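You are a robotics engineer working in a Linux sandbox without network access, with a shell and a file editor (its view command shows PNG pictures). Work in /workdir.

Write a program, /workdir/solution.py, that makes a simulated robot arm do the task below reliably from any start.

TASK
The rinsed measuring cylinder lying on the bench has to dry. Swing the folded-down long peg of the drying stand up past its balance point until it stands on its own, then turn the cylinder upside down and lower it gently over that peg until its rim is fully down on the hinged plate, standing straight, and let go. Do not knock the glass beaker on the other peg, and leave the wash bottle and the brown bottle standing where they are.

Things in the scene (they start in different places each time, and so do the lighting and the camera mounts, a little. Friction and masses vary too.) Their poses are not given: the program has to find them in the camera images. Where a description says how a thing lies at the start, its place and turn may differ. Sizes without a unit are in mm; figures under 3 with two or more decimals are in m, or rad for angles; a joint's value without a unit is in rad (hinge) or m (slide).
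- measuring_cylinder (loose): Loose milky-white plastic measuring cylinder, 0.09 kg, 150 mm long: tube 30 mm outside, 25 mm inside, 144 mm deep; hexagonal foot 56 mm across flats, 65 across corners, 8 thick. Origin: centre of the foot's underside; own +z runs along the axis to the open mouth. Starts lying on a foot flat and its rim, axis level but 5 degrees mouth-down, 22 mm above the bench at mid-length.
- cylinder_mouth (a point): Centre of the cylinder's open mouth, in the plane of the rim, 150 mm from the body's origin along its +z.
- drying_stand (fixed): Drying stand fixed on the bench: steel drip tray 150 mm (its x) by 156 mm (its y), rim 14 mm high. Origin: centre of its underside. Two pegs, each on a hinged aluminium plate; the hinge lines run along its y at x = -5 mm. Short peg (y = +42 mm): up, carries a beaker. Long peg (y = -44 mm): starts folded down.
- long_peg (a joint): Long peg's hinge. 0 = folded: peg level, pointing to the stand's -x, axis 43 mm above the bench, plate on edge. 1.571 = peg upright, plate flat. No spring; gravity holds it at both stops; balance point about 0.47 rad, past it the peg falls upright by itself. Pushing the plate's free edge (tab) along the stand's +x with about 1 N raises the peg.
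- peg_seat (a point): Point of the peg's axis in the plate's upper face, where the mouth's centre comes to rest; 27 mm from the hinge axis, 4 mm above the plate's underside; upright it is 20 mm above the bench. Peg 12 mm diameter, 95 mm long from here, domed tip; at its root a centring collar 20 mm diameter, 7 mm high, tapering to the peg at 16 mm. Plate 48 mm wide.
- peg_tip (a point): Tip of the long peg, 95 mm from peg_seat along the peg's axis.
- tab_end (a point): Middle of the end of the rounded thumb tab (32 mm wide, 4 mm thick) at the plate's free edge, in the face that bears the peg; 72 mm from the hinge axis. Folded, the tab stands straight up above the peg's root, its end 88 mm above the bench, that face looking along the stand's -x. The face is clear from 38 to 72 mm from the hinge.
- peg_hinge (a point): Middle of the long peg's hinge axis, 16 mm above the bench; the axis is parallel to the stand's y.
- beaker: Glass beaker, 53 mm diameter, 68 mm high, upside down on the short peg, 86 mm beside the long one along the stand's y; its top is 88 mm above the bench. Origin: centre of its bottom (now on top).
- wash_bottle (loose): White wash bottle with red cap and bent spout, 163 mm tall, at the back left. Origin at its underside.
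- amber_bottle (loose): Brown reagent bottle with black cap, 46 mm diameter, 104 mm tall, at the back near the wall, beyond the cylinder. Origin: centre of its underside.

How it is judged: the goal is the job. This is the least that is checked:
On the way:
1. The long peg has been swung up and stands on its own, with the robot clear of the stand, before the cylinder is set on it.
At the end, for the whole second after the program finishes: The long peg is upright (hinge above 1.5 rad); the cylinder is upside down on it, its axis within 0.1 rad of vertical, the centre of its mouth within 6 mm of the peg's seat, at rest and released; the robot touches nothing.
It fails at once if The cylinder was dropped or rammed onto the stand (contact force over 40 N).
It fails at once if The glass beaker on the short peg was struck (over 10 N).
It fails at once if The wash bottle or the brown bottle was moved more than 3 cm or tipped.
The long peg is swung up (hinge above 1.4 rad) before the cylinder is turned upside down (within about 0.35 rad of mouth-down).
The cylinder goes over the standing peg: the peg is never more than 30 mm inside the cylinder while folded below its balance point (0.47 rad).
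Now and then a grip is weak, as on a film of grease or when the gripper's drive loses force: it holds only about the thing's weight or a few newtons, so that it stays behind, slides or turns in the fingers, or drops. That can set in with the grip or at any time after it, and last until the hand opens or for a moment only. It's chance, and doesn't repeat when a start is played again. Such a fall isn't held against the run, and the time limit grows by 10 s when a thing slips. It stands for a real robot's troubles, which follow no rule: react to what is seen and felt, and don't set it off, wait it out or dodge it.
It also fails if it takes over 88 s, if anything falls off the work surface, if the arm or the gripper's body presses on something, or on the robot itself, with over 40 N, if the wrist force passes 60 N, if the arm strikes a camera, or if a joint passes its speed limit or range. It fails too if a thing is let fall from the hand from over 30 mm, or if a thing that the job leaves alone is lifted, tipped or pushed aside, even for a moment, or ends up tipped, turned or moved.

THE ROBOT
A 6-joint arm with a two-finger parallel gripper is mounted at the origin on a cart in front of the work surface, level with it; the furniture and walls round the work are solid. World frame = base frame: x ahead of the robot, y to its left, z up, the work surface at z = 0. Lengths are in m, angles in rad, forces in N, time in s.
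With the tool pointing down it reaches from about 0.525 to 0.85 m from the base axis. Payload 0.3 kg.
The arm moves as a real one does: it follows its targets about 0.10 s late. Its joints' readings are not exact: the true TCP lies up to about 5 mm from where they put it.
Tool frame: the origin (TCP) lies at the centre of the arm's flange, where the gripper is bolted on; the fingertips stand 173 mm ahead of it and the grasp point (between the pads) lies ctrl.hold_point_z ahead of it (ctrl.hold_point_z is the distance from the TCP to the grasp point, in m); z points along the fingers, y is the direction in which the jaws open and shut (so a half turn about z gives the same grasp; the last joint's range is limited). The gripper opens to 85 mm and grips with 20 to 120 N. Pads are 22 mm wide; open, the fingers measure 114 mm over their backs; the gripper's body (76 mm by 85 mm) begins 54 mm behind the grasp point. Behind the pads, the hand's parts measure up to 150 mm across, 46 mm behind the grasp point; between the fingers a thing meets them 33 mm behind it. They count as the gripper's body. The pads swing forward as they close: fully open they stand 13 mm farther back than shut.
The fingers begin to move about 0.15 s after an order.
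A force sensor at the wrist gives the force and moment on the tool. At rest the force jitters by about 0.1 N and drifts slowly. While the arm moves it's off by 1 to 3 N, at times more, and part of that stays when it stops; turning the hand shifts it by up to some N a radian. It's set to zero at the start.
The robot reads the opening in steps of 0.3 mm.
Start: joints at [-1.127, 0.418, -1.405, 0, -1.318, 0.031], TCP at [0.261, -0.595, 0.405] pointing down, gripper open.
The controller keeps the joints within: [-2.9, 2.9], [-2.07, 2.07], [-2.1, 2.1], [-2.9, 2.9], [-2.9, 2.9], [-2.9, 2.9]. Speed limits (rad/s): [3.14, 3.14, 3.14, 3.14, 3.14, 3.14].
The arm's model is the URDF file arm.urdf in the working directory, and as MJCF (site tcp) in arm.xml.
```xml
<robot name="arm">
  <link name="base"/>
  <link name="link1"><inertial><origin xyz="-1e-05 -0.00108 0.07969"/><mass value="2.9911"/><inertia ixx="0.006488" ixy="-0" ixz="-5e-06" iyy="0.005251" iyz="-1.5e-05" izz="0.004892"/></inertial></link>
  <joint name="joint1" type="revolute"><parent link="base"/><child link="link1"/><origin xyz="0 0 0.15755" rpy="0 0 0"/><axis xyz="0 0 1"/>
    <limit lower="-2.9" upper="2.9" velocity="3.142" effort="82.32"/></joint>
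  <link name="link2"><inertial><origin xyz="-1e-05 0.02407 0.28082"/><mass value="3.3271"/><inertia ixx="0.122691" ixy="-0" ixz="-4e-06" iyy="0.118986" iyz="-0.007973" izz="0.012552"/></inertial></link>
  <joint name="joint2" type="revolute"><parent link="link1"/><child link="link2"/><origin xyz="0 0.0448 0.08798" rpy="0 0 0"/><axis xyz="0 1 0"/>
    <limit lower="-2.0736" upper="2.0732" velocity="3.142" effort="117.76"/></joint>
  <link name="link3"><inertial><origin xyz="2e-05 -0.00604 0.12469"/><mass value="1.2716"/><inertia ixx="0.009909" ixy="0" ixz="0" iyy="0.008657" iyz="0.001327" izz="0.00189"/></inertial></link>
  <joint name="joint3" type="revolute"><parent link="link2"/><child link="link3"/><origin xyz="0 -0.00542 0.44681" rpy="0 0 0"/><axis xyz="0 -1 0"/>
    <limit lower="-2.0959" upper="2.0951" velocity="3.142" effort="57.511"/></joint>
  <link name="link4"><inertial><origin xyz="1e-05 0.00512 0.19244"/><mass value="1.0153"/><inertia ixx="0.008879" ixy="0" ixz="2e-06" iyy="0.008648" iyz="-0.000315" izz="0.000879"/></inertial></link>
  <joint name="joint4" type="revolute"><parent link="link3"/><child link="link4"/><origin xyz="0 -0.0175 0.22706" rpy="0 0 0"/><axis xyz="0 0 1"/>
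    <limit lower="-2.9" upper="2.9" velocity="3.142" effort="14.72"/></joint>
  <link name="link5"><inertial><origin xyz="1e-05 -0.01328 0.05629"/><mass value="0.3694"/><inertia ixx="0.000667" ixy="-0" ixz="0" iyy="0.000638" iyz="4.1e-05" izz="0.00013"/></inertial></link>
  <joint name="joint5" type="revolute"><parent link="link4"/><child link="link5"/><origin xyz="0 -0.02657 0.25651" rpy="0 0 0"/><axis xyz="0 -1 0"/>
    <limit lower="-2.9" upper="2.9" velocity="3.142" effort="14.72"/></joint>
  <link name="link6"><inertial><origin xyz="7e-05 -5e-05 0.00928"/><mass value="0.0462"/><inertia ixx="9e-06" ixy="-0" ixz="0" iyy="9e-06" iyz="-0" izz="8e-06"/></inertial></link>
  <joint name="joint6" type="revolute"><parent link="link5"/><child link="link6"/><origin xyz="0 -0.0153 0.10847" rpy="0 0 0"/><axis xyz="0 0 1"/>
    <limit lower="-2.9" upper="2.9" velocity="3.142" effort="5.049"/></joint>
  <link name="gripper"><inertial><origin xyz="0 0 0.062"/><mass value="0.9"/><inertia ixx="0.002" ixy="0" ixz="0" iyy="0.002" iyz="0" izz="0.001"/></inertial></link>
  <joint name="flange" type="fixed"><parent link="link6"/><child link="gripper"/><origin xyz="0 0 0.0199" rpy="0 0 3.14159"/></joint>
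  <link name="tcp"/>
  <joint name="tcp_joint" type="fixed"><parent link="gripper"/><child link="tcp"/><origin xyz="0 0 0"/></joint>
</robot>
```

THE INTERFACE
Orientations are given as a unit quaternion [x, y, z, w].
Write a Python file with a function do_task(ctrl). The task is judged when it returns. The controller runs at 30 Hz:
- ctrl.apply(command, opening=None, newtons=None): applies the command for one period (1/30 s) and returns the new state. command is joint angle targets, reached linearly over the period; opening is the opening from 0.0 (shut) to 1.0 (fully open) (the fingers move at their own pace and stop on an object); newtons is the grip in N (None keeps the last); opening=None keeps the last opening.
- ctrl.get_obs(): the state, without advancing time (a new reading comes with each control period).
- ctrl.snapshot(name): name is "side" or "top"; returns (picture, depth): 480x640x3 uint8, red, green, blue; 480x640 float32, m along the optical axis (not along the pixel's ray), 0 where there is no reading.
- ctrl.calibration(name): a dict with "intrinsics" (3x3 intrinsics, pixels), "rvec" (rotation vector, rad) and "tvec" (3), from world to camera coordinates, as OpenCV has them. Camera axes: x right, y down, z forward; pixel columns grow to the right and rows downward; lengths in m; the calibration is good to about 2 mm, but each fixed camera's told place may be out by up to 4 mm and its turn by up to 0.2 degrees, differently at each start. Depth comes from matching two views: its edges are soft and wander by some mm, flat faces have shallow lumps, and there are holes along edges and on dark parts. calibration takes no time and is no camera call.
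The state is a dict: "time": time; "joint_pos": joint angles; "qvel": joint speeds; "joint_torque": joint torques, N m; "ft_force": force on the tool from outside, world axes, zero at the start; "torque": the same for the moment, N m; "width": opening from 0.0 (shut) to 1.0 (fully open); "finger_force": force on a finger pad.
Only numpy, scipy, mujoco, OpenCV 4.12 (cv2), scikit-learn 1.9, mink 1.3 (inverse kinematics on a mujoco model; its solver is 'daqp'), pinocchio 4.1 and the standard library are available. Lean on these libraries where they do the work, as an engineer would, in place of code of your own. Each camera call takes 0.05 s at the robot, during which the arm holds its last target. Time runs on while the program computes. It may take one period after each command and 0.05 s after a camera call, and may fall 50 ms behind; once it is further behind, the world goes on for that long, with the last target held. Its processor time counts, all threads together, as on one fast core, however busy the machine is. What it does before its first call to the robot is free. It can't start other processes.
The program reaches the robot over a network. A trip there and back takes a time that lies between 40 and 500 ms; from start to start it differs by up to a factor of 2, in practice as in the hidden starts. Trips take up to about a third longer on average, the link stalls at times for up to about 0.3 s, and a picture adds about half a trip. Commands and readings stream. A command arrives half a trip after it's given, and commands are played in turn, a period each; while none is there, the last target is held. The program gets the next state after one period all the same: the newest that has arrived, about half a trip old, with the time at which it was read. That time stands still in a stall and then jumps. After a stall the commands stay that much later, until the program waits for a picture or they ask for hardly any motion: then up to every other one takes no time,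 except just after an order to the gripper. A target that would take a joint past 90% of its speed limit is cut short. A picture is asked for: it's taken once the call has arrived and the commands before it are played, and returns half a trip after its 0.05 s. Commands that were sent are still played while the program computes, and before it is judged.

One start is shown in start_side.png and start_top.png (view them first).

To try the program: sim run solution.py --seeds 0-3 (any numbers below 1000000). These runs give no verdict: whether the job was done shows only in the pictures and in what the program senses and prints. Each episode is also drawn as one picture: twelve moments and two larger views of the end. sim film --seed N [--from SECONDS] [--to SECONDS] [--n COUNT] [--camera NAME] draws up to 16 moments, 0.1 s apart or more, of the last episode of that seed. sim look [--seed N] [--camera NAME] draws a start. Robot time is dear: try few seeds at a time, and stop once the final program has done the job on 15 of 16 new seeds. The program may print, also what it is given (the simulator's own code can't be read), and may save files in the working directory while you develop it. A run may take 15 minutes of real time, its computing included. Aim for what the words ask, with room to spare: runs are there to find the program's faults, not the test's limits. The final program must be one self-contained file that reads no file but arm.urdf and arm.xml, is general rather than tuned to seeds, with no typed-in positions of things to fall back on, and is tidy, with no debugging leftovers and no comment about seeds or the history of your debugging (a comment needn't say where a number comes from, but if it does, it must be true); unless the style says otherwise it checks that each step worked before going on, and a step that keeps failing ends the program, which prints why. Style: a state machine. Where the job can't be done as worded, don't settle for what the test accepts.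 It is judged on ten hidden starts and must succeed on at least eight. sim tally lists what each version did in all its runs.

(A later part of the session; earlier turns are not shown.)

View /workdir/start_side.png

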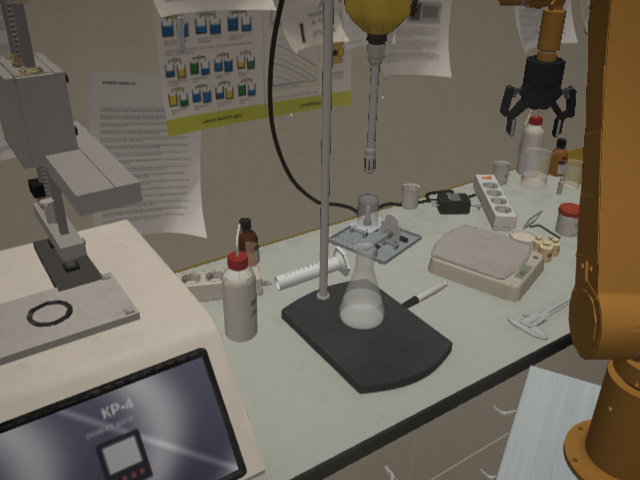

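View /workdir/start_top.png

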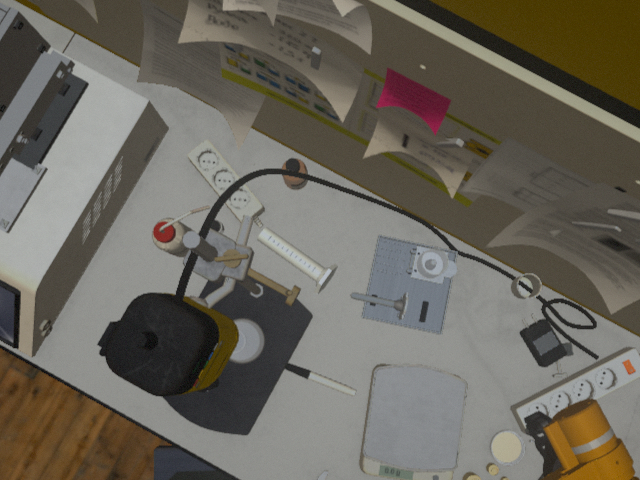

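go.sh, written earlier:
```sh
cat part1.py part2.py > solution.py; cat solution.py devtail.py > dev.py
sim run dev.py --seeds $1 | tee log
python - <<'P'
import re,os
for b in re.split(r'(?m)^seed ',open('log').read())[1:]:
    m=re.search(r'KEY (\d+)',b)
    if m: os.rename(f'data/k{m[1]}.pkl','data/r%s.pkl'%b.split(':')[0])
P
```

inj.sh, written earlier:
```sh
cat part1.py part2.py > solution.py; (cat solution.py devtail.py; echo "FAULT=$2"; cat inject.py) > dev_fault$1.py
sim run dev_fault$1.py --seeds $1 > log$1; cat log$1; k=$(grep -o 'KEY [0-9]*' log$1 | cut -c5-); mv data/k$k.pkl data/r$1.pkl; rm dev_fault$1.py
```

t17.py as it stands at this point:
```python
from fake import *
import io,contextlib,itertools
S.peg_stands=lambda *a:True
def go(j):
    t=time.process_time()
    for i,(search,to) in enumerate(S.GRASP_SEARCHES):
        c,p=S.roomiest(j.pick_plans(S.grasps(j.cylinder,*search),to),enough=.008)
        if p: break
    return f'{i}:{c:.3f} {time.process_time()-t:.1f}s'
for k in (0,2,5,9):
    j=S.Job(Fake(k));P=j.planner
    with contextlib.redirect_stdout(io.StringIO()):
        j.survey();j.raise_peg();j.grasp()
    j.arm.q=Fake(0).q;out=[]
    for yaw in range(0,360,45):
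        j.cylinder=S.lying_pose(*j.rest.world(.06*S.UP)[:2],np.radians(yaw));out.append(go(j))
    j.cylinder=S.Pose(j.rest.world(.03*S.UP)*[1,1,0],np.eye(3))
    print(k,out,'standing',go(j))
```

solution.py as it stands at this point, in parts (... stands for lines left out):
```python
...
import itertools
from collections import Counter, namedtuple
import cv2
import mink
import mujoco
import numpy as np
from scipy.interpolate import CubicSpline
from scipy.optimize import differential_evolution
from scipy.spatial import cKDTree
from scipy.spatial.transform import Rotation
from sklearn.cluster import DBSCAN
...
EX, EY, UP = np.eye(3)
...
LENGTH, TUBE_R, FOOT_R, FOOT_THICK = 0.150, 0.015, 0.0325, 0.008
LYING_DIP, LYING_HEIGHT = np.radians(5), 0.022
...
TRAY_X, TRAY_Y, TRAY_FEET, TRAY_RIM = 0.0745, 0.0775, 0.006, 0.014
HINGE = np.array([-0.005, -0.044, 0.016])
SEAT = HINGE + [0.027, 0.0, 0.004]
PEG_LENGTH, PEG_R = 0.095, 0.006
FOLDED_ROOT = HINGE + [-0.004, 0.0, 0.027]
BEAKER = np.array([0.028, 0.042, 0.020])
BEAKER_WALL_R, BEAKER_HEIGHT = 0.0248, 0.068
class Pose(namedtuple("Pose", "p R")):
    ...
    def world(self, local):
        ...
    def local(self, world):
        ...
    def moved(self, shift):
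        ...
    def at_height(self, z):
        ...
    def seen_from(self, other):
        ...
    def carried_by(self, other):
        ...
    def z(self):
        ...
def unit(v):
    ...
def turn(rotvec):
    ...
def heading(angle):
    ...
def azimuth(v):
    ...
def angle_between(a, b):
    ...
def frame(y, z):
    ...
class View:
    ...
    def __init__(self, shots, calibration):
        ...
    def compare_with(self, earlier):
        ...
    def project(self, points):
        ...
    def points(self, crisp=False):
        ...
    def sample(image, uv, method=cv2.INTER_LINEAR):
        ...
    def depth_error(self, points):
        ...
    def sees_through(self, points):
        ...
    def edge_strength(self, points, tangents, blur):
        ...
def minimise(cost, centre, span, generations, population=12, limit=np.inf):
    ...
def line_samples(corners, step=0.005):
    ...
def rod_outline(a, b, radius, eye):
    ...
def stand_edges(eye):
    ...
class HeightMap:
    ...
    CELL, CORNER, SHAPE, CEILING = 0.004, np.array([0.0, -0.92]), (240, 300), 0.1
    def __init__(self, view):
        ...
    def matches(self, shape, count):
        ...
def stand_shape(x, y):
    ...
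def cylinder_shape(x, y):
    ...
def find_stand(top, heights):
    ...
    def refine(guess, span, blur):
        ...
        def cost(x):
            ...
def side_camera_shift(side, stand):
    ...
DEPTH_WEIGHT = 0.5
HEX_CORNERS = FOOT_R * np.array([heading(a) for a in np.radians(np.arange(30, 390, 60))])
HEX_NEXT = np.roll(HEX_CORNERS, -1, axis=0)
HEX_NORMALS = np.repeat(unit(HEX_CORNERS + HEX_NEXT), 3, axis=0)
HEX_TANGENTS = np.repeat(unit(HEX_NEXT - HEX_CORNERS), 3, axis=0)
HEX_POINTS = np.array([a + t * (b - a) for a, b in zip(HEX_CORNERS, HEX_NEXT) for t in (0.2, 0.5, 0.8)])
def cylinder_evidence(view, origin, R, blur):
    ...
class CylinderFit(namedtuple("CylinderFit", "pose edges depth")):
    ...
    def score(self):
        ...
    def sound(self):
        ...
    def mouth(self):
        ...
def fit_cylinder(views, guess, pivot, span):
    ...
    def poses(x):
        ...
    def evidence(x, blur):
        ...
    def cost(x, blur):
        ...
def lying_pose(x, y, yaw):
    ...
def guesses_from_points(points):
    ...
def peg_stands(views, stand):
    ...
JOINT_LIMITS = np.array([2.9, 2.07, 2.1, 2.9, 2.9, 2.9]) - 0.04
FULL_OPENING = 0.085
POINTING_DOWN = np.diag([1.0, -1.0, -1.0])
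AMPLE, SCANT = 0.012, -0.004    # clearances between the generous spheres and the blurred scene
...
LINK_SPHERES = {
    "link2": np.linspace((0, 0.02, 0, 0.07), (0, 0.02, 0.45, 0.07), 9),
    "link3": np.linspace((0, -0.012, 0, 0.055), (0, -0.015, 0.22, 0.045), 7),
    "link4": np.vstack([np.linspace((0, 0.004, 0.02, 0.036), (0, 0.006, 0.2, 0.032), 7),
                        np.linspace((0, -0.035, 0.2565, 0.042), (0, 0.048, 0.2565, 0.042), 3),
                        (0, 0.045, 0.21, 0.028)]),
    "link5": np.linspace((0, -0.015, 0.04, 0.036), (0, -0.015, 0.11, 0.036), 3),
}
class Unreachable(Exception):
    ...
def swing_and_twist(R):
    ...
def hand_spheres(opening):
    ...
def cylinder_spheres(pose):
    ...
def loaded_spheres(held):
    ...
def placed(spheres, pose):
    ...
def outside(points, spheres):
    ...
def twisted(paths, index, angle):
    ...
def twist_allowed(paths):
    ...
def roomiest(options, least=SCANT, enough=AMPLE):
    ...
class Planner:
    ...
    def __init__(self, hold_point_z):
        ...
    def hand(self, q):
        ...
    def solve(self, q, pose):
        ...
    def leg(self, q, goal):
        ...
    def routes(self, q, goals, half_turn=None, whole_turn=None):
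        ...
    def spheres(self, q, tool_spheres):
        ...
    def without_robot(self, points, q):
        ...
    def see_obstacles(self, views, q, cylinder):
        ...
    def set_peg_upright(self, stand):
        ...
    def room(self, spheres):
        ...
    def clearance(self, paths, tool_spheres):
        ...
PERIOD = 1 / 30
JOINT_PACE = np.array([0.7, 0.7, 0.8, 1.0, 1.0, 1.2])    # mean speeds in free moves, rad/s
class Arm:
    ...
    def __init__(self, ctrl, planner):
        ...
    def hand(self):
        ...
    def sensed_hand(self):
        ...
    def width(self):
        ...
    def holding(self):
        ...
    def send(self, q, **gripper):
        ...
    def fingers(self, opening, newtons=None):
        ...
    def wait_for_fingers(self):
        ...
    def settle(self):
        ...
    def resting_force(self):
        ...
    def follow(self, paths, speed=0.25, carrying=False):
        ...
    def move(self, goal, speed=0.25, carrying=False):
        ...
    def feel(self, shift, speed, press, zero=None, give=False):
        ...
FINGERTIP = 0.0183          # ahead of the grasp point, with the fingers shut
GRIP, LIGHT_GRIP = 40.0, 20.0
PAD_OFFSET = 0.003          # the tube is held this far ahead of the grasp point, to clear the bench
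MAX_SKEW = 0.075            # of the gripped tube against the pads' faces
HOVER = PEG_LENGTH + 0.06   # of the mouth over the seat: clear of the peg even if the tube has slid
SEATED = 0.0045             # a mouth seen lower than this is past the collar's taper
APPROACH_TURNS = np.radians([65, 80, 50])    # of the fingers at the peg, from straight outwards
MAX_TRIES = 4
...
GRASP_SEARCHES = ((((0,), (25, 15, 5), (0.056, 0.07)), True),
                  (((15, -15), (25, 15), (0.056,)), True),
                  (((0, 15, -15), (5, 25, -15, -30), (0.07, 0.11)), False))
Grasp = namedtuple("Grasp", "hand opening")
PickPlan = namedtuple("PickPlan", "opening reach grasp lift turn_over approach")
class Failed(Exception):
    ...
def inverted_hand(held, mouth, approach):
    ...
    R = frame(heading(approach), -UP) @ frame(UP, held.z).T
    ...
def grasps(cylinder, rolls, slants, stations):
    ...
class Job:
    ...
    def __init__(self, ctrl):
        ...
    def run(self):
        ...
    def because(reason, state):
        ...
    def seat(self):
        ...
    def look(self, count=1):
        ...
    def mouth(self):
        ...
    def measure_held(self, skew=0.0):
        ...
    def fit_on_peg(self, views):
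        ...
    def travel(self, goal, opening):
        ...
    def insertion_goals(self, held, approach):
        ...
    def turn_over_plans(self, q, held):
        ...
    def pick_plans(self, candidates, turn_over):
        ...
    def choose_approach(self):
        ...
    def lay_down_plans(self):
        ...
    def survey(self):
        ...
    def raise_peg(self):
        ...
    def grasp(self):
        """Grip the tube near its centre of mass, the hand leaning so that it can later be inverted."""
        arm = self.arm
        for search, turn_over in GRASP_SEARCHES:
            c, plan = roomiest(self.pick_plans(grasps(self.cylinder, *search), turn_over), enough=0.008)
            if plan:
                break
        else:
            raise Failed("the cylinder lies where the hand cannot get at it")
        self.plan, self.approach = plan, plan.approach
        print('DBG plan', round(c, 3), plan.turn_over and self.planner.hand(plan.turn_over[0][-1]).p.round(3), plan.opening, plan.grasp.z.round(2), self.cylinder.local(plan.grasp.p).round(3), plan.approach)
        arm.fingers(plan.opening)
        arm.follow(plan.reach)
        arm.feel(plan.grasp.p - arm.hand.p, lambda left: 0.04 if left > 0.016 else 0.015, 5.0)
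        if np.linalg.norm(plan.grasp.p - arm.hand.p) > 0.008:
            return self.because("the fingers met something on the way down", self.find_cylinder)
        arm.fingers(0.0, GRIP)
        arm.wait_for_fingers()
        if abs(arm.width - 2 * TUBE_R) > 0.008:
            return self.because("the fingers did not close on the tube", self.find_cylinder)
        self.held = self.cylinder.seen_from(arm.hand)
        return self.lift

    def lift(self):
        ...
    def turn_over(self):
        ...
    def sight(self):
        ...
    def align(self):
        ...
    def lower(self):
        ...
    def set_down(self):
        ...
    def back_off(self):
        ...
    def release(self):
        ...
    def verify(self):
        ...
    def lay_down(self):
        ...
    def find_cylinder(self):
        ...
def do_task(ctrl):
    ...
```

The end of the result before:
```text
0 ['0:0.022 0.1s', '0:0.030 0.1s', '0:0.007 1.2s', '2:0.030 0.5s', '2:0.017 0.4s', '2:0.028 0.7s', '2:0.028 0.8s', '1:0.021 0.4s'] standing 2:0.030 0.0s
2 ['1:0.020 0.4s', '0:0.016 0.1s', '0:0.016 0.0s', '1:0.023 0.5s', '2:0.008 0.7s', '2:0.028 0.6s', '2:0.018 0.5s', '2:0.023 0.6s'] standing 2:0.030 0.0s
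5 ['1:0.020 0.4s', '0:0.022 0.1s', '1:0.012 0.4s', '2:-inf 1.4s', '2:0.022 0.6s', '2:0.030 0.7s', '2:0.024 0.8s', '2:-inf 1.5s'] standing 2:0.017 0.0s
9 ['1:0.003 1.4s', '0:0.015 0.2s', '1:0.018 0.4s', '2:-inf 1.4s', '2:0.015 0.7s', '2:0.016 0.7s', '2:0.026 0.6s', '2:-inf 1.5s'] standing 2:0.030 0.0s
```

```bash
cd /workdir && cat inject.py; bash go.sh 11; bash inj.sh 19 "('turn_over',25,50,10)"
```

```text

# dev only: open the fingers for a moment, DELAY periods into state STATE
def _wrap(name):
    f=getattr(Job,name)
    def g(self):
        if not hasattr(self.ctrl,'fire'):
            self.ctrl.fire=len(self.ctrl.log)+FAULT[1]
        return f(self)
    g.__name__=name; setattr(Job,name,g)
_wrap(FAULT[0])
_apply=Rec.apply
def _ap(s,q,**k):
    n=len(s.log)-getattr(s,'fire',10**9)
    if n==0: k=dict(opening=FAULT[2]/85); print('INJECT')
    if n==FAULT[3]: k=dict(opening=0.0)
    return _apply(s,q,**k)
Rec.apply=_ap
seed 11: ran (46.28 s, 4.78 s of it while the program computed)
  peaks (forces smoothed over 0.04 s; joint_speed as a share of its limit): {'wrist_N': 5.52, 'joint_speed': 0.45}
  printed:
      0.0 s  survey
    DBG survey [ 0.521 -0.442  0.   ] 0.58 [-13.4  -5.8  -2. ] 0.48 [ 0.538 -0.282  0.029] [ 0.75  0.66 -0.09] [0.43 0.93]
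      0.0 s  raise_peg
      9.2 s  grasp
    DBG plan 0.014 [ 0.563 -0.26   0.21 ] 0.066 [ 0.26  0.23 -0.94] [-0.003  0.     0.055] 0.6567935939735071
     14.7 s  lift
    DBG held [-50.8  -6.1 -24.5] [0.9   0.004 0.435] [0.38 0.78] mouth [-282.2  -32.4   56.4] [-0.983  0.155 -0.102] 27.8 40.6
     15.7 s  turn_over
     21.3 s  sight
    DBG held [-49.2   6.7 -20.5] [ 0.905 -0.047  0.424] [0.43 0.92] mouth [-12.6 -39.2 163. ] [-0.124 -0.373 -0.92 ] 27.8 40.6
     22.3 s  align
    DBG held [-48.1   4.9 -18.4] [ 0.917 -0.047  0.397] [0.52 0.96] mouth [  4.1   1.7 106.4] [ 0.03  -0.005 -1.   ] 27.8 40.6
    DBG held [-49.4   4.8 -20.4] [ 0.919 -0.047  0.392] [0.49 0.95] mouth [ 6.000e-01 -1.000e-01  1.085e+02] [ 0.006 -0.002 -1.   ] 27.8 40.6
     27.6 s  lower
     33.4 s  set_down
    DBG held [-48.1   4.5 -19.1] [ 0.916 -0.047  0.398] [0.5  0.99] mouth [-1.7  0.4 22.6] [-0.001 -0.    -1.   ] 27.8 40.6
    DBG held [-48.9   4.1 -19.5] [ 0.92  -0.047  0.39 ] [0.5 1. ] mouth [ 2.7  2.4 -0.8] [ 0.006  0.001 -1.   ] 27.8 40.3
     41.1 s  release
     44.1 s  verify
    DBG peg [0.49 1.  ] mouth [ 2.   3.4 -0.8] [ 0.033  0.003 -0.999]
    Done: the cylinder stands on the peg; it is seen 3.2 mm off the peg's axis and 0.033 rad off vertical, its rim -0.8 mm above the plate.
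    KEY 2776416
seed 11 drawn, picture: /workdir/pics/film_36_11.png
1 run
seed 19: ran (59.46 s, 5.82 s of it while the program computed)
  peaks (forces smoothed over 0.04 s; joint_speed as a share of its limit): {'wrist_N': 6.31, 'joint_speed': 0.44}
  printed:
      0.0 s  survey
    DBG survey [ 0.544 -0.413  0.   ] 0.63 [-2.2 -0.8 -0.6] 0.59 [ 0.564 -0.285  0.029] [ 0.66  0.75 -0.09] [0.44 0.89]
      0.0 s  raise_peg
      9.7 s  grasp
    DBG plan 0.013 [ 0.586 -0.26   0.16 ] 0.066 [ 0.23  0.26 -0.94] [-0.003 -0.     0.055] 0.45144359881596585
     15.1 s  lift
    DBG held [-52.    0.3 -21.5] [ 0.906 -0.044  0.421] [0.45 0.72] mouth [-262.   -21.3   56.2] [-0.996  0.003 -0.085] 27.8 41.4
     16.1 s  turn_over
    INJECT
             the cylinder fell
     19.0 s  find_cylinder
    DBG find 1471 [(array([ 0.683, -0.282,  0.015]), array([-0.98,  0.19,  0.09]), array([0.35, 0.92])), (array([ 0.54 , -0.254,  0.028]), array([ 0.98, -0.19, -0.09]), array([0.51, 0.92]))]
    DBG peg [0.31 0.15] mouth [  5.9   0.2 -15. ] [ 0.013  0.109 -0.994]
     23.1 s  grasp
    DBG plan 0.025 [ 0.57  -0.275  0.16 ] 0.066 [ 0.38  0.16 -0.91] [-0.008 -0.     0.054] 0.45144359881596585
     31.1 s  lift
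    DBG held [-55.   -4.  -15.8] [ 0.903 -0.062  0.426] [0.44 0.78] mouth [-202.6   54.1   57.3] [-0.512  0.856 -0.074] 28.1 39.6
     32.1 s  turn_over
     37.0 s  sight
    DBG held [-56.8  11.  -10.5] [ 0.901 -0.033  0.432] [0.48 0.87] mouth [-30.3 -31.6 168. ] [-0.219 -0.341 -0.914] 28.1 39.5
     38.0 s  align
    DBG held [-59.1   8.3 -11. ] [ 0.9   -0.033  0.435] [0.49 0.95] mouth [  0.7   3.4 109.9] [-0.     0.002 -1.   ] 28.1 39.6
     42.0 s  lower
     47.7 s  set_down
    DBG held [-58.8   7.  -11. ] [ 0.899 -0.033  0.436] [0.47 0.99] mouth [ 0.2  1.2 23.8] [-0.004  0.001 -1.   ] 28.1 39.5
    DBG held [-60.5   7.4 -10.9] [ 0.9   -0.033  0.434] [0.49 0.99] mouth [-1.  -0.1  0.5] [-0.004  0.001 -1.   ] 28.1 38.3
     54.2 s  release
     57.2 s  verify
    DBG peg [0.52 1.  ] mouth [ 2.7  5.6 -1.1] [ 0.012  0.017 -1.   ]
    Done: the cylinder stands on the peg; it is seen 4.7 mm off the peg's axis and 0.020 rad off vertical, its rim -1.1 mm above the plate.
    KEY 2636952
seed 19 drawn, picture: /workdir/pics/film_37_19.png
1 run
```

```bash
cd /workdir && cp part2.py part2_dbg.py && sed -i "/print('DBG/d; s/c, plan = roomiest/_, plan = roomiest/" part2.py && cat part1.py part2.py > solution.py && grep -n -i -E "DBG|seed|debug" solution.py; awk 'length>118{print FILENAME":"FNR": "length}' solution.py; python -m pyflakes solution.py 2>&1 | head; python - <<'P'
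import ast,re,collections
src=open('/workdir/solution.py').read();t=ast.parse(src)
words=collections.Counter(re.findall(r'\w+',src))
names=set()
for n in ast.walk(t):
    if isinstance(n,(ast.FunctionDef,ast.ClassDef)): names.add(n.name)
    if isinstance(n,ast.Name) and isinstance(n.ctx,ast.Store): names.add(n.id)
    if isinstance(n,ast.Attribute) and isinstance(n.ctx,ast.Store): names.add(n.attr)
print([n for n in names if words[n]<2])
P
sed -n '/^# -* the job/,/^class Job/p' solution.py
```

View /workdir/pics/film_36_11.png

```text
['do_task']
# ---------------------------------------------------------------- the job

FINGERTIP = 0.0183          # ahead of the grasp point, with the fingers shut
GRIP, LIGHT_GRIP = 40.0, 20.0
PAD_OFFSET = 0.003          # the tube is held this far ahead of the grasp point, to clear the bench
MAX_SKEW = 0.075            # of the gripped tube against the pads' faces
HOVER = PEG_LENGTH + 0.06   # of the mouth over the seat: clear of the peg even if the tube has slid
SEATED = 0.0045             # a mouth seen lower than this is past the collar's taper
APPROACH_TURNS = np.radians([65, 80, 50])    # of the fingers at the peg, from straight outwards
MAX_TRIES = 4

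# (rolls, slants, stations) and whether the grasp must allow the turn-over; the last only serves
# to move a fallen cylinder back to a better place.
GRASP_SEARCHES = ((((0,), (25, 15, 5), (0.056, 0.07)), True),
                  (((15, -15), (25, 15), (0.056,)), True),
                  (((0, 15, -15), (5, 25, -15, -30), (0.07, 0.11)), False))

Grasp = namedtuple("Grasp", "hand opening")
PickPlan = namedtuple("PickPlan", "opening reach grasp lift turn_over approach")


class Failed(Exception):
    pass


def inverted_hand(held, mouth, approach):
    """The hand pose that holds the cylinder mouth-down at mouth, pointing along azimuth approach."""
    R = frame(heading(approach), -UP) @ frame(UP, held.z).T
    return Pose(mouth - R @ held.world(LENGTH * UP), R)


def grasps(cylinder, rolls, slants, stations):
    """Grasps across the tube: rolled about it and slanted towards the mouth (degrees), stations from the foot."""
    axis = cylinder.z
    if abs(axis[2]) < 0.8:
        sides = [-UP]
    else:
        sides = [heading(azimuth(cylinder.p) + a) for a in np.radians([65, -65])]
    for opening, station, roll, slant, side in itertools.product(
            (0.066, 0.054), stations, np.radians(rolls), np.radians(slants), sides):
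        across = turn(roll * axis) @ unit(side - side @ axis * axis)
        R = frame(np.cross(axis, across), np.cos(slant) * across + np.sin(slant) * axis)
        hand = Pose(cylinder.world(station * UP) - PAD_OFFSET * R[:, 2], R)
        if hand.z[2] < -0.3:
            lowest = FINGERTIP + 0.007 + 0.02 * abs(R[2, 1])
            yield Grasp(hand.at_height(max(hand.p[2], lowest)), opening)


class Job:
```

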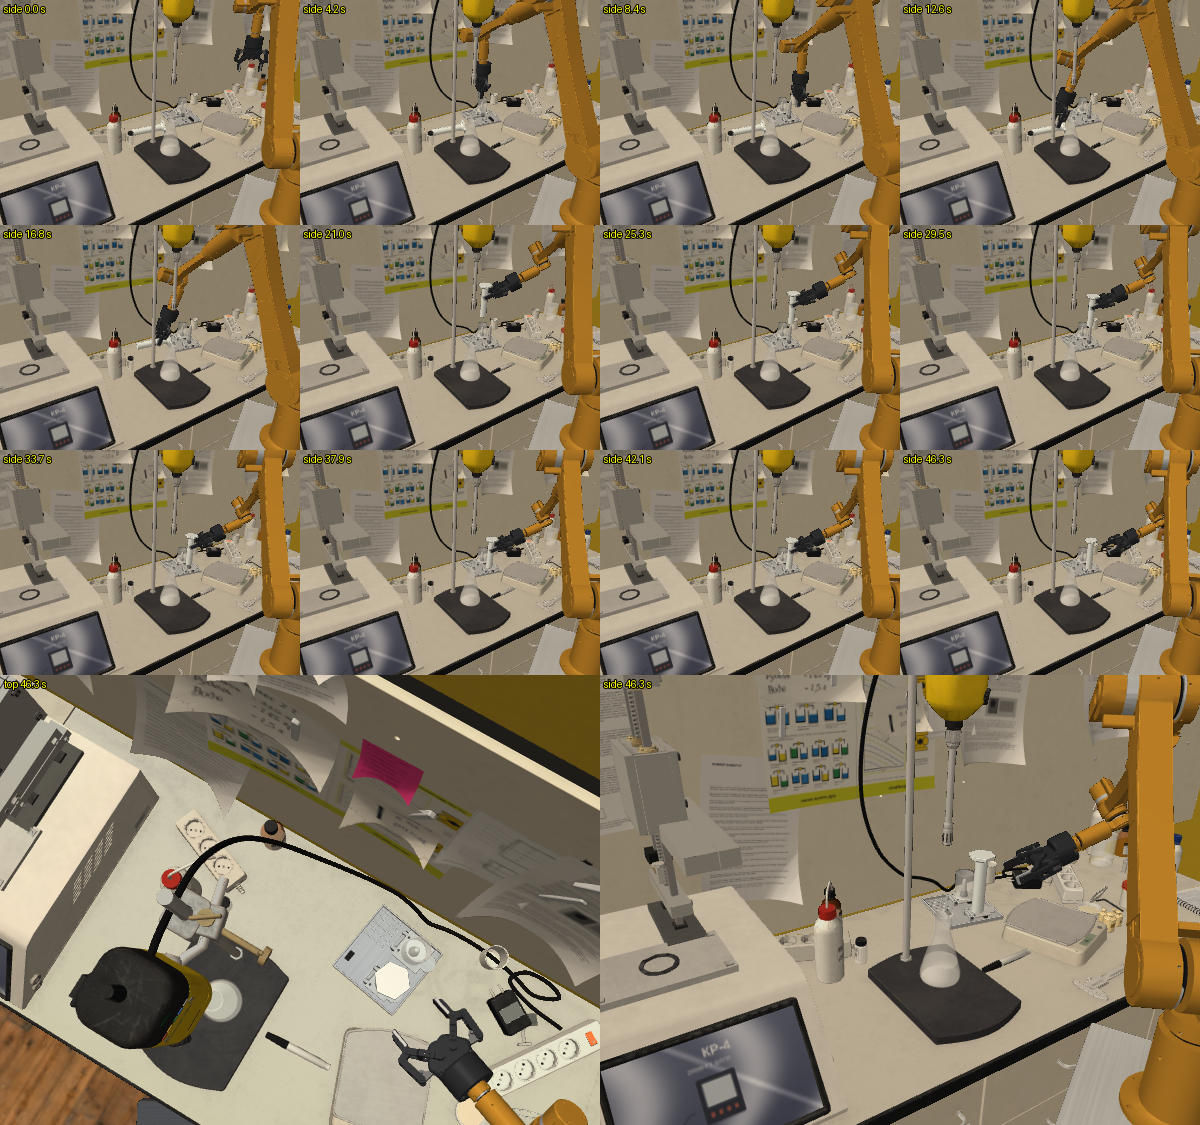

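```bash
cd /workdir && python - <<'P'
s=open('part2.py').read()
old=s[s.index("# (rolls, slants, stations) and"):s.index("class Failed")]
new='''Grasp = namedtuple("Grasp", "hand opening")
GraspSearch = namedtuple("GraspSearch", "rolls slants stations turn_over")
PickPlan = namedtuple("PickPlan", "opening reach grasp lift turn_over approach")

# Tried in this order. The last only serves to move a fallen cylinder back to a better place.
GRASP_SEARCHES = (
    GraspSearch(rolls=(0,), slants=(25, 15, 5), stations=(0.056, 0.07), turn_over=True),
    GraspSearch(rolls=(15, -15), slants=(25, 15), stations=(0.056,), turn_over=True),
    GraspSearch(rolls=(0, 15, -15), slants=(5, 25, -15, -30), stations=(0.07, 0.11), turn_over=False),
)


'''
s=s.replace(old,new)
s=s.replace('''def grasps(cylinder, rolls, slants, stations):
    """Grasps across the tube: rolled about it and slanted towards the mouth (degrees), stations from the foot."""''','''def grasps(cylinder, search):
    """Grasps across the tube, at stations from the foot, rolled about it and slanted towards the mouth.

    Rolls and slants are in degrees.
    """''')
s=s.replace("(0.066, 0.054), stations, np.radians(rolls), np.radians(slants), sides)","(0.066, 0.054), search.stations, np.radians(search.rolls), np.radians(search.slants), sides)")
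s=s.replace("for search, turn_over in GRASP_SEARCHES:","for search in GRASP_SEARCHES:")
s=s.replace("grasps(self.cylinder, *search), turn_over)","grasps(self.cylinder, search), search.turn_over)")
open('part2.py','w').write(s)
P
cat part1.py part2.py > solution.py; sed -i 's/for i,(search,to) in/for i,search in/; s/j.cylinder,\*search),to)/j.cylinder,search),search.turn_over)/' t17.py; python t17.py | head -1 && sim run solution.py --seeds 100-103 | tee final1.log
```

```text
0 ['0:0.022 0.0s', '0:0.030 0.0s', '0:0.007 1.1s', '2:0.030 0.5s', '2:0.017 0.4s', '2:0.028 0.6s', '2:0.028 0.8s', '1:0.021 0.4s'] standing 2:0.030 0.0s
seed 100: ran (44.79 s, 5.08 s of it while the program computed)
  peaks (forces smoothed over 0.04 s; joint_speed as a share of its limit): {'wrist_N': 5.83, 'joint_speed': 0.49}
  printed:
      0.0 s  survey
      0.0 s  raise_peg
      9.0 s  grasp
     14.4 s  lift
     15.4 s  turn_over
     22.4 s  sight
     23.4 s  align
     26.8 s  lower
     32.0 s  set_down
     39.5 s  release
     42.6 s  verify
    Done: the cylinder stands on the peg; it is seen 2.1 mm off the peg's axis and 0.025 rad off vertical, its rim 0.1 mm above the plate.
seed 101: ran (45.48 s, 4.16 s of it while the program computed)
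  peaks (forces smoothed over 0.04 s; joint_speed as a share of its limit): {'wrist_N': 6.06, 'joint_speed': 0.51}
  printed:
      0.0 s  survey
      0.0 s  raise_peg
      9.4 s  grasp
     14.9 s  lift
     15.9 s  turn_over
     22.8 s  sight
     23.8 s  align
     27.8 s  lower
     33.4 s  set_down
     40.0 s  release
     43.1 s  verify
    Done: the cylinder stands on the peg; it is seen 0.3 mm off the peg's axis and 0.005 rad off vertical, its rim 0.9 mm above the plate.
seed 102: ran (48.0 s, 5.22 s of it while the program computed)
  peaks (forces smoothed over 0.04 s; joint_speed as a share of its limit): {'wrist_N': 6.05, 'joint_speed': 0.51}
  printed:
      0.0 s  survey
      0.0 s  raise_peg
      9.7 s  grasp
     15.1 s  lift
     16.1 s  turn_over
     22.9 s  sight
     23.9 s  align
     29.8 s  lower
     34.9 s  set_down
     42.9 s  release
     45.9 s  verify
    Done: the cylinder stands on the peg; it is seen 3.8 mm off the peg's axis and 0.029 rad off vertical, its rim -0.7 mm above the plate.
seed 103: ran (46.71 s, 3.99 s of it while the program computed)
  peaks (forces smoothed over 0.04 s; joint_speed as a share of its limit): {'wrist_N': 6.93, 'joint_speed': 0.51}
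  printed:
      0.0 s  survey
      0.0 s  raise_peg
      9.1 s  grasp
     14.7 s  lift
     15.7 s  turn_over
     22.6 s  sight
     23.8 s  align
     27.8 s  lower
     33.5 s  set_down
     41.1 s  release
     44.3 s  verify
    Done: the cylinder stands on the peg; it is seen 2.5 mm off the peg's axis and 0.005 rad off vertical, its rim -0.6 mm above the plate.
seed 100 drawn, picture: /workdir/pics/film_41_100.png
seed 101 drawn, picture: /workdir/pics/film_41_101.png
seed 102 drawn, picture: /workdir/pics/film_41_102.png
seed 103 drawn, picture: /workdir/pics/film_41_103.png
4 run
```

```bash
cd /workdir && sim run solution.py --seeds 104-109 | tee final2.log
```

```text
seed 104: ran (43.02 s, 4.46 s of it while the program computed)
  peaks (forces smoothed over 0.04 s; joint_speed as a share of its limit): {'wrist_N': 5.55, 'joint_speed': 0.5}
  printed:
      0.0 s  survey
      0.0 s  raise_peg
      8.9 s  grasp
     13.9 s  lift
     14.9 s  turn_over
     21.2 s  sight
     22.3 s  align
     26.0 s  lower
     31.3 s  set_down
     38.0 s  release
     41.0 s  verify
    Done: the cylinder stands on the peg; it is seen 1.5 mm off the peg's axis and 0.007 rad off vertical, its rim 1.1 mm above the plate.
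seed 105: ran (46.57 s, 4.18 s of it while the program computed)
  peaks (forces smoothed over 0.04 s; joint_speed as a share of its limit): {'wrist_N': 6.43, 'joint_speed': 0.51}
  printed:
      0.0 s  survey
      0.0 s  raise_peg
      9.1 s  grasp
     15.0 s  lift
     16.0 s  turn_over
     22.3 s  sight
     23.5 s  align
     27.3 s  lower
     32.8 s  set_down
     40.9 s  release
     44.0 s  verify
    Done: the cylinder stands on the peg; it is seen 4.0 mm off the peg's axis and 0.015 rad off vertical, its rim -1.0 mm above the plate.
seed 106: ran (44.25 s, 4.49 s of it while the program computed)
  peaks (forces smoothed over 0.04 s; joint_speed as a share of its limit): {'wrist_N': 5.98, 'joint_speed': 0.52}
  printed:
      0.0 s  survey
      0.0 s  raise_peg
      9.3 s  grasp
     15.3 s  lift
     16.2 s  turn_over
     22.9 s  sight
     24.0 s  align
     27.5 s  lower
     33.1 s  set_down
     39.2 s  release
     42.2 s  verify
    Done: the cylinder stands on the peg; it is seen 3.1 mm off the peg's axis and 0.028 rad off vertical, its rim 1.1 mm above the plate.
seed 107: ran (43.32 s, 4.56 s of it while the program computed)
  peaks (forces smoothed over 0.04 s; joint_speed as a share of its limit): {'wrist_N': 6.3, 'joint_speed': 0.51}
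  printed:
      0.0 s  survey
      0.0 s  raise_peg
      9.1 s  grasp
     14.4 s  lift
     15.4 s  turn_over
     21.8 s  sight
     22.8 s  align
     26.7 s  lower
     32.0 s  set_down
     38.2 s  release
     41.2 s  verify
    Done: the cylinder stands on the peg; it is seen 1.6 mm off the peg's axis and 0.019 rad off vertical, its rim 2.5 mm above the plate.
seed 108: ran (45.29 s, 4.95 s of it while the program computed)
  peaks (forces smoothed over 0.04 s; joint_speed as a share of its limit): {'wrist_N': 5.82, 'joint_speed': 0.48}
  printed:
      0.0 s  survey
      0.0 s  raise_peg
      9.6 s  grasp
     16.8 s  lift
     17.8 s  turn_over
     23.4 s  sight
     24.4 s  align
     28.0 s  lower
     33.4 s  set_down
     39.8 s  release
     43.1 s  verify
    Done: the cylinder stands on the peg; it is seen 3.4 mm off the peg's axis and 0.027 rad off vertical, its rim -0.9 mm above the plate.
seed 109: ran (43.75 s, 4.89 s of it while the program computed)
  peaks (forces smoothed over 0.04 s; joint_speed as a share of its limit): {'wrist_N': 6.0, 'joint_speed': 0.51}
  printed:
      0.0 s  survey
      0.0 s  raise_peg
      9.5 s  grasp
     14.9 s  lift
     15.9 s  turn_over
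     22.4 s  sight
     23.4 s  align
     27.1 s  lower
     32.3 s  set_down
     37.9 s  release
     40.9 s  verify
    Done: the cylinder stands on the peg; it is seen 2.3 mm off the peg's axis and 0.024 rad off vertical, its rim 0.8 mm above the plate.
seed 104 drawn, picture: /workdir/pics/film_47_104.png
seed 105 drawn, picture: /workdir/pics/film_47_105.png
seed 106 drawn, picture: /workdir/pics/film_47_106.png
seed 107 drawn, picture: /workdir/pics/film_47_107.png
seed 108 drawn, picture: /workdir/pics/film_47_108.png
seed 109 drawn, picture: /workdir/pics/film_47_109.png
6 run
```

```bash
cd /workdir && sim run solution.py --seeds 110-115 | tee final3.log; sim tally | tail -4
```

```text
seed 110: ran (44.84 s, 4.5 s of it while the program computed)
  peaks (forces smoothed over 0.04 s; joint_speed as a share of its limit): {'wrist_N': 6.65, 'joint_speed': 0.51}
  printed:
      0.0 s  survey
      0.0 s  raise_peg
      9.7 s  grasp
     15.1 s  lift
     16.1 s  turn_over
     22.4 s  sight
     23.4 s  align
     26.7 s  lower
     32.4 s  set_down
     39.7 s  release
     42.5 s  verify
    Done: the cylinder stands on the peg; it is seen 5.2 mm off the peg's axis and 0.036 rad off vertical, its rim -1.2 mm above the plate.
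seed 111: ran (45.54 s, 4.0 s of it while the program computed)
  peaks (forces smoothed over 0.04 s; joint_speed as a share of its limit): {'wrist_N': 2.7, 'joint_speed': 0.5}
  printed:
      0.0 s  survey
      0.0 s  raise_peg
      9.4 s  grasp
     14.8 s  lift
     15.8 s  turn_over
     21.9 s  sight
     22.9 s  align
     26.5 s  lower
     31.6 s  set_down
     40.5 s  release
     43.4 s  verify
    Done: the cylinder stands on the peg; it is seen 0.5 mm off the peg's axis and 0.005 rad off vertical, its rim 0.9 mm above the plate.
seed 112: ran (42.68 s, 4.65 s of it while the program computed)
  peaks (forces smoothed over 0.04 s; joint_speed as a share of its limit): {'wrist_N': 5.45, 'joint_speed': 0.44}
  printed:
      0.0 s  survey
      0.0 s  raise_peg
      9.0 s  grasp
     14.3 s  lift
     15.2 s  turn_over
     20.7 s  sight
     21.6 s  align
     25.4 s  lower
     31.1 s  set_down
     37.7 s  release
     40.6 s  verify
    Done: the cylinder stands on the peg; it is seen 1.2 mm off the peg's axis and 0.010 rad off vertical, its rim 1.2 mm above the plate.
seed 113: ran (44.93 s, 4.32 s of it while the program computed)
  peaks (forces smoothed over 0.04 s; joint_speed as a share of its limit): {'wrist_N': 5.68, 'joint_speed': 0.49}
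  printed:
      0.0 s  survey
      0.0 s  raise_peg
      9.0 s  grasp
     16.1 s  lift
     17.1 s  turn_over
     22.9 s  sight
     23.9 s  align
     27.4 s  lower
     33.2 s  set_down
     40.0 s  release
     42.9 s  verify
    Done: the cylinder stands on the peg; it is seen 2.8 mm off the peg's axis and 0.031 rad off vertical, its rim -1.0 mm above the plate.
seed 114: ran (45.25 s, 5.04 s of it while the program computed)
  peaks (forces smoothed over 0.04 s; joint_speed as a share of its limit): {'wrist_N': 5.96, 'joint_speed': 0.51}
  printed:
      0.0 s  survey
      0.0 s  raise_peg
      8.8 s  grasp
     14.2 s  lift
     15.2 s  turn_over
     22.1 s  sight
     23.0 s  align
     28.3 s  lower
     34.2 s  set_down
     39.9 s  release
     42.8 s  verify
    Done: the cylinder stands on the peg; it is seen 2.6 mm off the peg's axis and 0.006 rad off vertical, its rim 1.3 mm above the plate.
seed 115: ran (42.91 s, 3.47 s of it while the program computed)
  peaks (forces smoothed over 0.04 s; joint_speed as a share of its limit): {'wrist_N': 5.41, 'joint_speed': 0.52}
  printed:
      0.0 s  survey
      0.0 s  raise_peg
      8.7 s  grasp
     13.8 s  lift
     14.8 s  turn_over
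     21.1 s  sight
     22.0 s  align
     25.4 s  lower
     31.1 s  set_down
     38.0 s  release
     40.7 s  verify
    Done: the cylinder stands on the peg; it is seen 3.7 mm off the peg's axis and 0.027 rad off vertical, its rim -0.3 mm above the plate.
seed 110 drawn, picture: /workdir/pics/film_53_110.png
seed 111 drawn, picture: /workdir/pics/film_53_111.png
seed 112 drawn, picture: /workdir/pics/film_53_112.png
seed 113 drawn, picture: /workdir/pics/film_53_113.png
seed 114 drawn, picture: /workdir/pics/film_53_114.png
seed 115 drawn, picture: /workdir/pics/film_53_115.png
6 run
version 12, dev.py: 8 runs, on seeds 11-18; peak wrist force 15 N, highest fall 0 mm, largest shift of a thing to be left alone 1 mm
version 13, dev.py: 1 runs, on seeds 11; peak wrist force 6 N, highest fall 0 mm, largest shift of a thing to be left alone 1 mm
version 14, dev_fault19.py: 1 runs, on seeds 19; peak wrist force 6 N, highest fall 49 mm, largest shift of a thing to be left alone 0 mm
version 15, solution.py as it stands: 16 runs, on seeds 100-115; peak wrist force 7 N, highest fall 0 mm, largest shift of a thing to be left alone 1 mm
```

```bash
cd /workdir && python - <<'P'
import cv2,glob,numpy as np
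T=[]
for s in range(100,116):
    im=cv2.imread(sorted(glob.glob(f'pics/film_*_{s}.png'))[-1])
    c=cv2.resize(im[810:990,890:1090],None,fx=2,fy=2,interpolation=cv2.INTER_CUBIC)
    cv2.putText(c,str(s),(5,25),0,.8,(0,255,255),2);T.append(c)
cv2.imwrite('ends.png',np.vstack([np.hstack(T[i:i+4]) for i in range(0,16,4)]))
P
sim film --seed 111 --from 31 --to 44 --n 12 --camera side
```

View /workdir/ends.png

```text
picture: /workdir/pics/part_1_111.png
```

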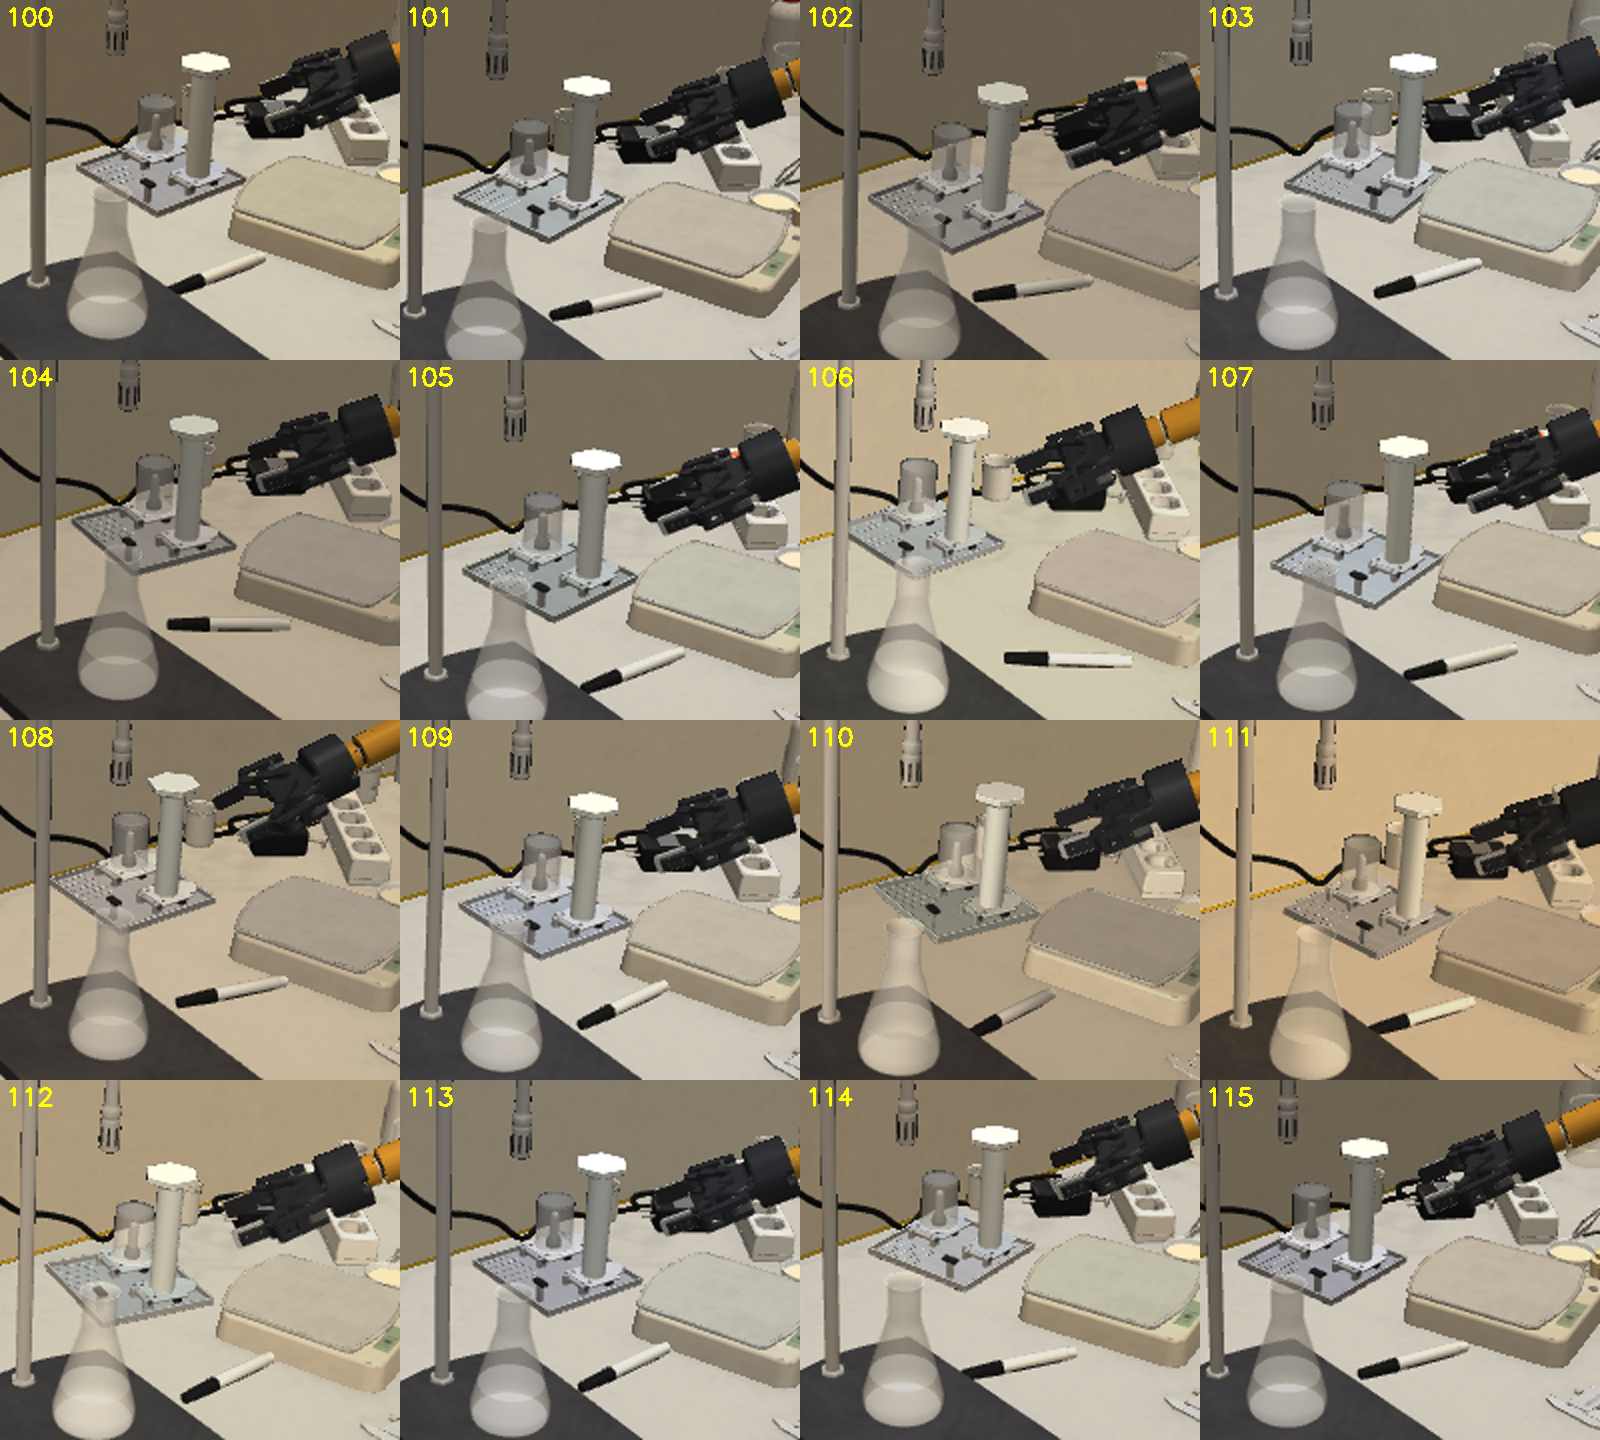

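View /workdir/pics/part_1_111.png

```bash
cd /workdir && sim tally; grep -n -E "open\(|from_xml|import " solution.py; wc -l solution.py
```

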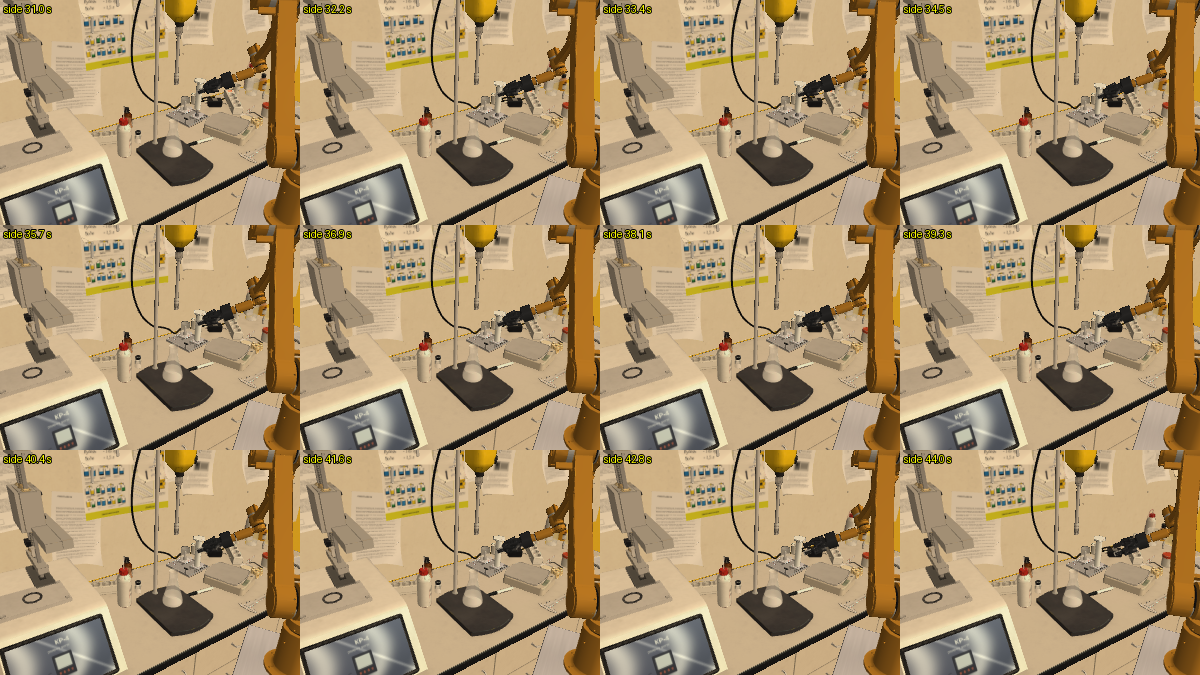

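```text
versions 1-3: 15 runs
version 4, dev.py: 2 runs, on seeds 1-2; peak wrist force 8 N, highest fall 1 mm, largest shift of a thing to be left alone 0 mm
version 5, dev.py: 4 runs, on seeds 1-2,5,9; peak wrist force 8 N, highest fall 0 mm, largest shift of a thing to be left alone 0 mm
version 6, dev_fault3.py: 1 runs, on seeds 3; peak wrist force 3 N, highest fall 93 mm, largest shift of a thing to be left alone 0 mm
version 7, dev_fault4.py: 1 runs, on seeds 4; peak wrist force 6 N, highest fall 190 mm, largest shift of a thing to be left alone 0 mm
version 8, dev_fault6.py: 1 runs, on seeds 6; peak wrist force 6 N, highest fall 11 mm, largest shift of a thing to be left alone 0 mm
version 9, dev_fault7.py: 1 runs, on seeds 7; peak wrist force 6 N, highest fall 14 mm, largest shift of a thing to be left alone 1 mm
version 10, dev_fault8.py: 1 runs, on seeds 8; peak wrist force 6 N, highest fall 32 mm, largest shift of a thing to be left alone 1 mm
version 11, dev_fault10.py: 1 runs, on seeds 10; peak wrist force 10 N, highest fall 0 mm, largest shift of a thing to be left alone 0 mm
version 12, dev.py: 8 runs, on seeds 11-18; peak wrist force 15 N, highest fall 0 mm, largest shift of a thing to be left alone 1 mm
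version 13, dev.py: 1 runs, on seeds 11; peak wrist force 6 N, highest fall 0 mm, largest shift of a thing to be left alone 1 mm
version 14, dev_fault19.py: 1 runs, on seeds 19; peak wrist force 6 N, highest fall 49 mm, largest shift of a thing to be left alone 0 mm
version 15, solution.py as it stands: 16 runs, on seeds 100-115; peak wrist force 7 N, highest fall 0 mm, largest shift of a thing to be left alone 1 mm
7:import itertools
8:from collections import Counter, namedtuple
10:import cv2
11:import mink
12:import mujoco
13:import numpy as np
14:from scipy.interpolate import CubicSpline
15:from scipy.optimize import differential_evolution
16:from scipy.spatial import cKDTree
17:from scipy.spatial.transform import Rotation
18:from sklearn.cluster import DBSCAN
510:        self.model = mujoco.MjModel.from_xml_path("arm.xml")
1160 solution.py
```

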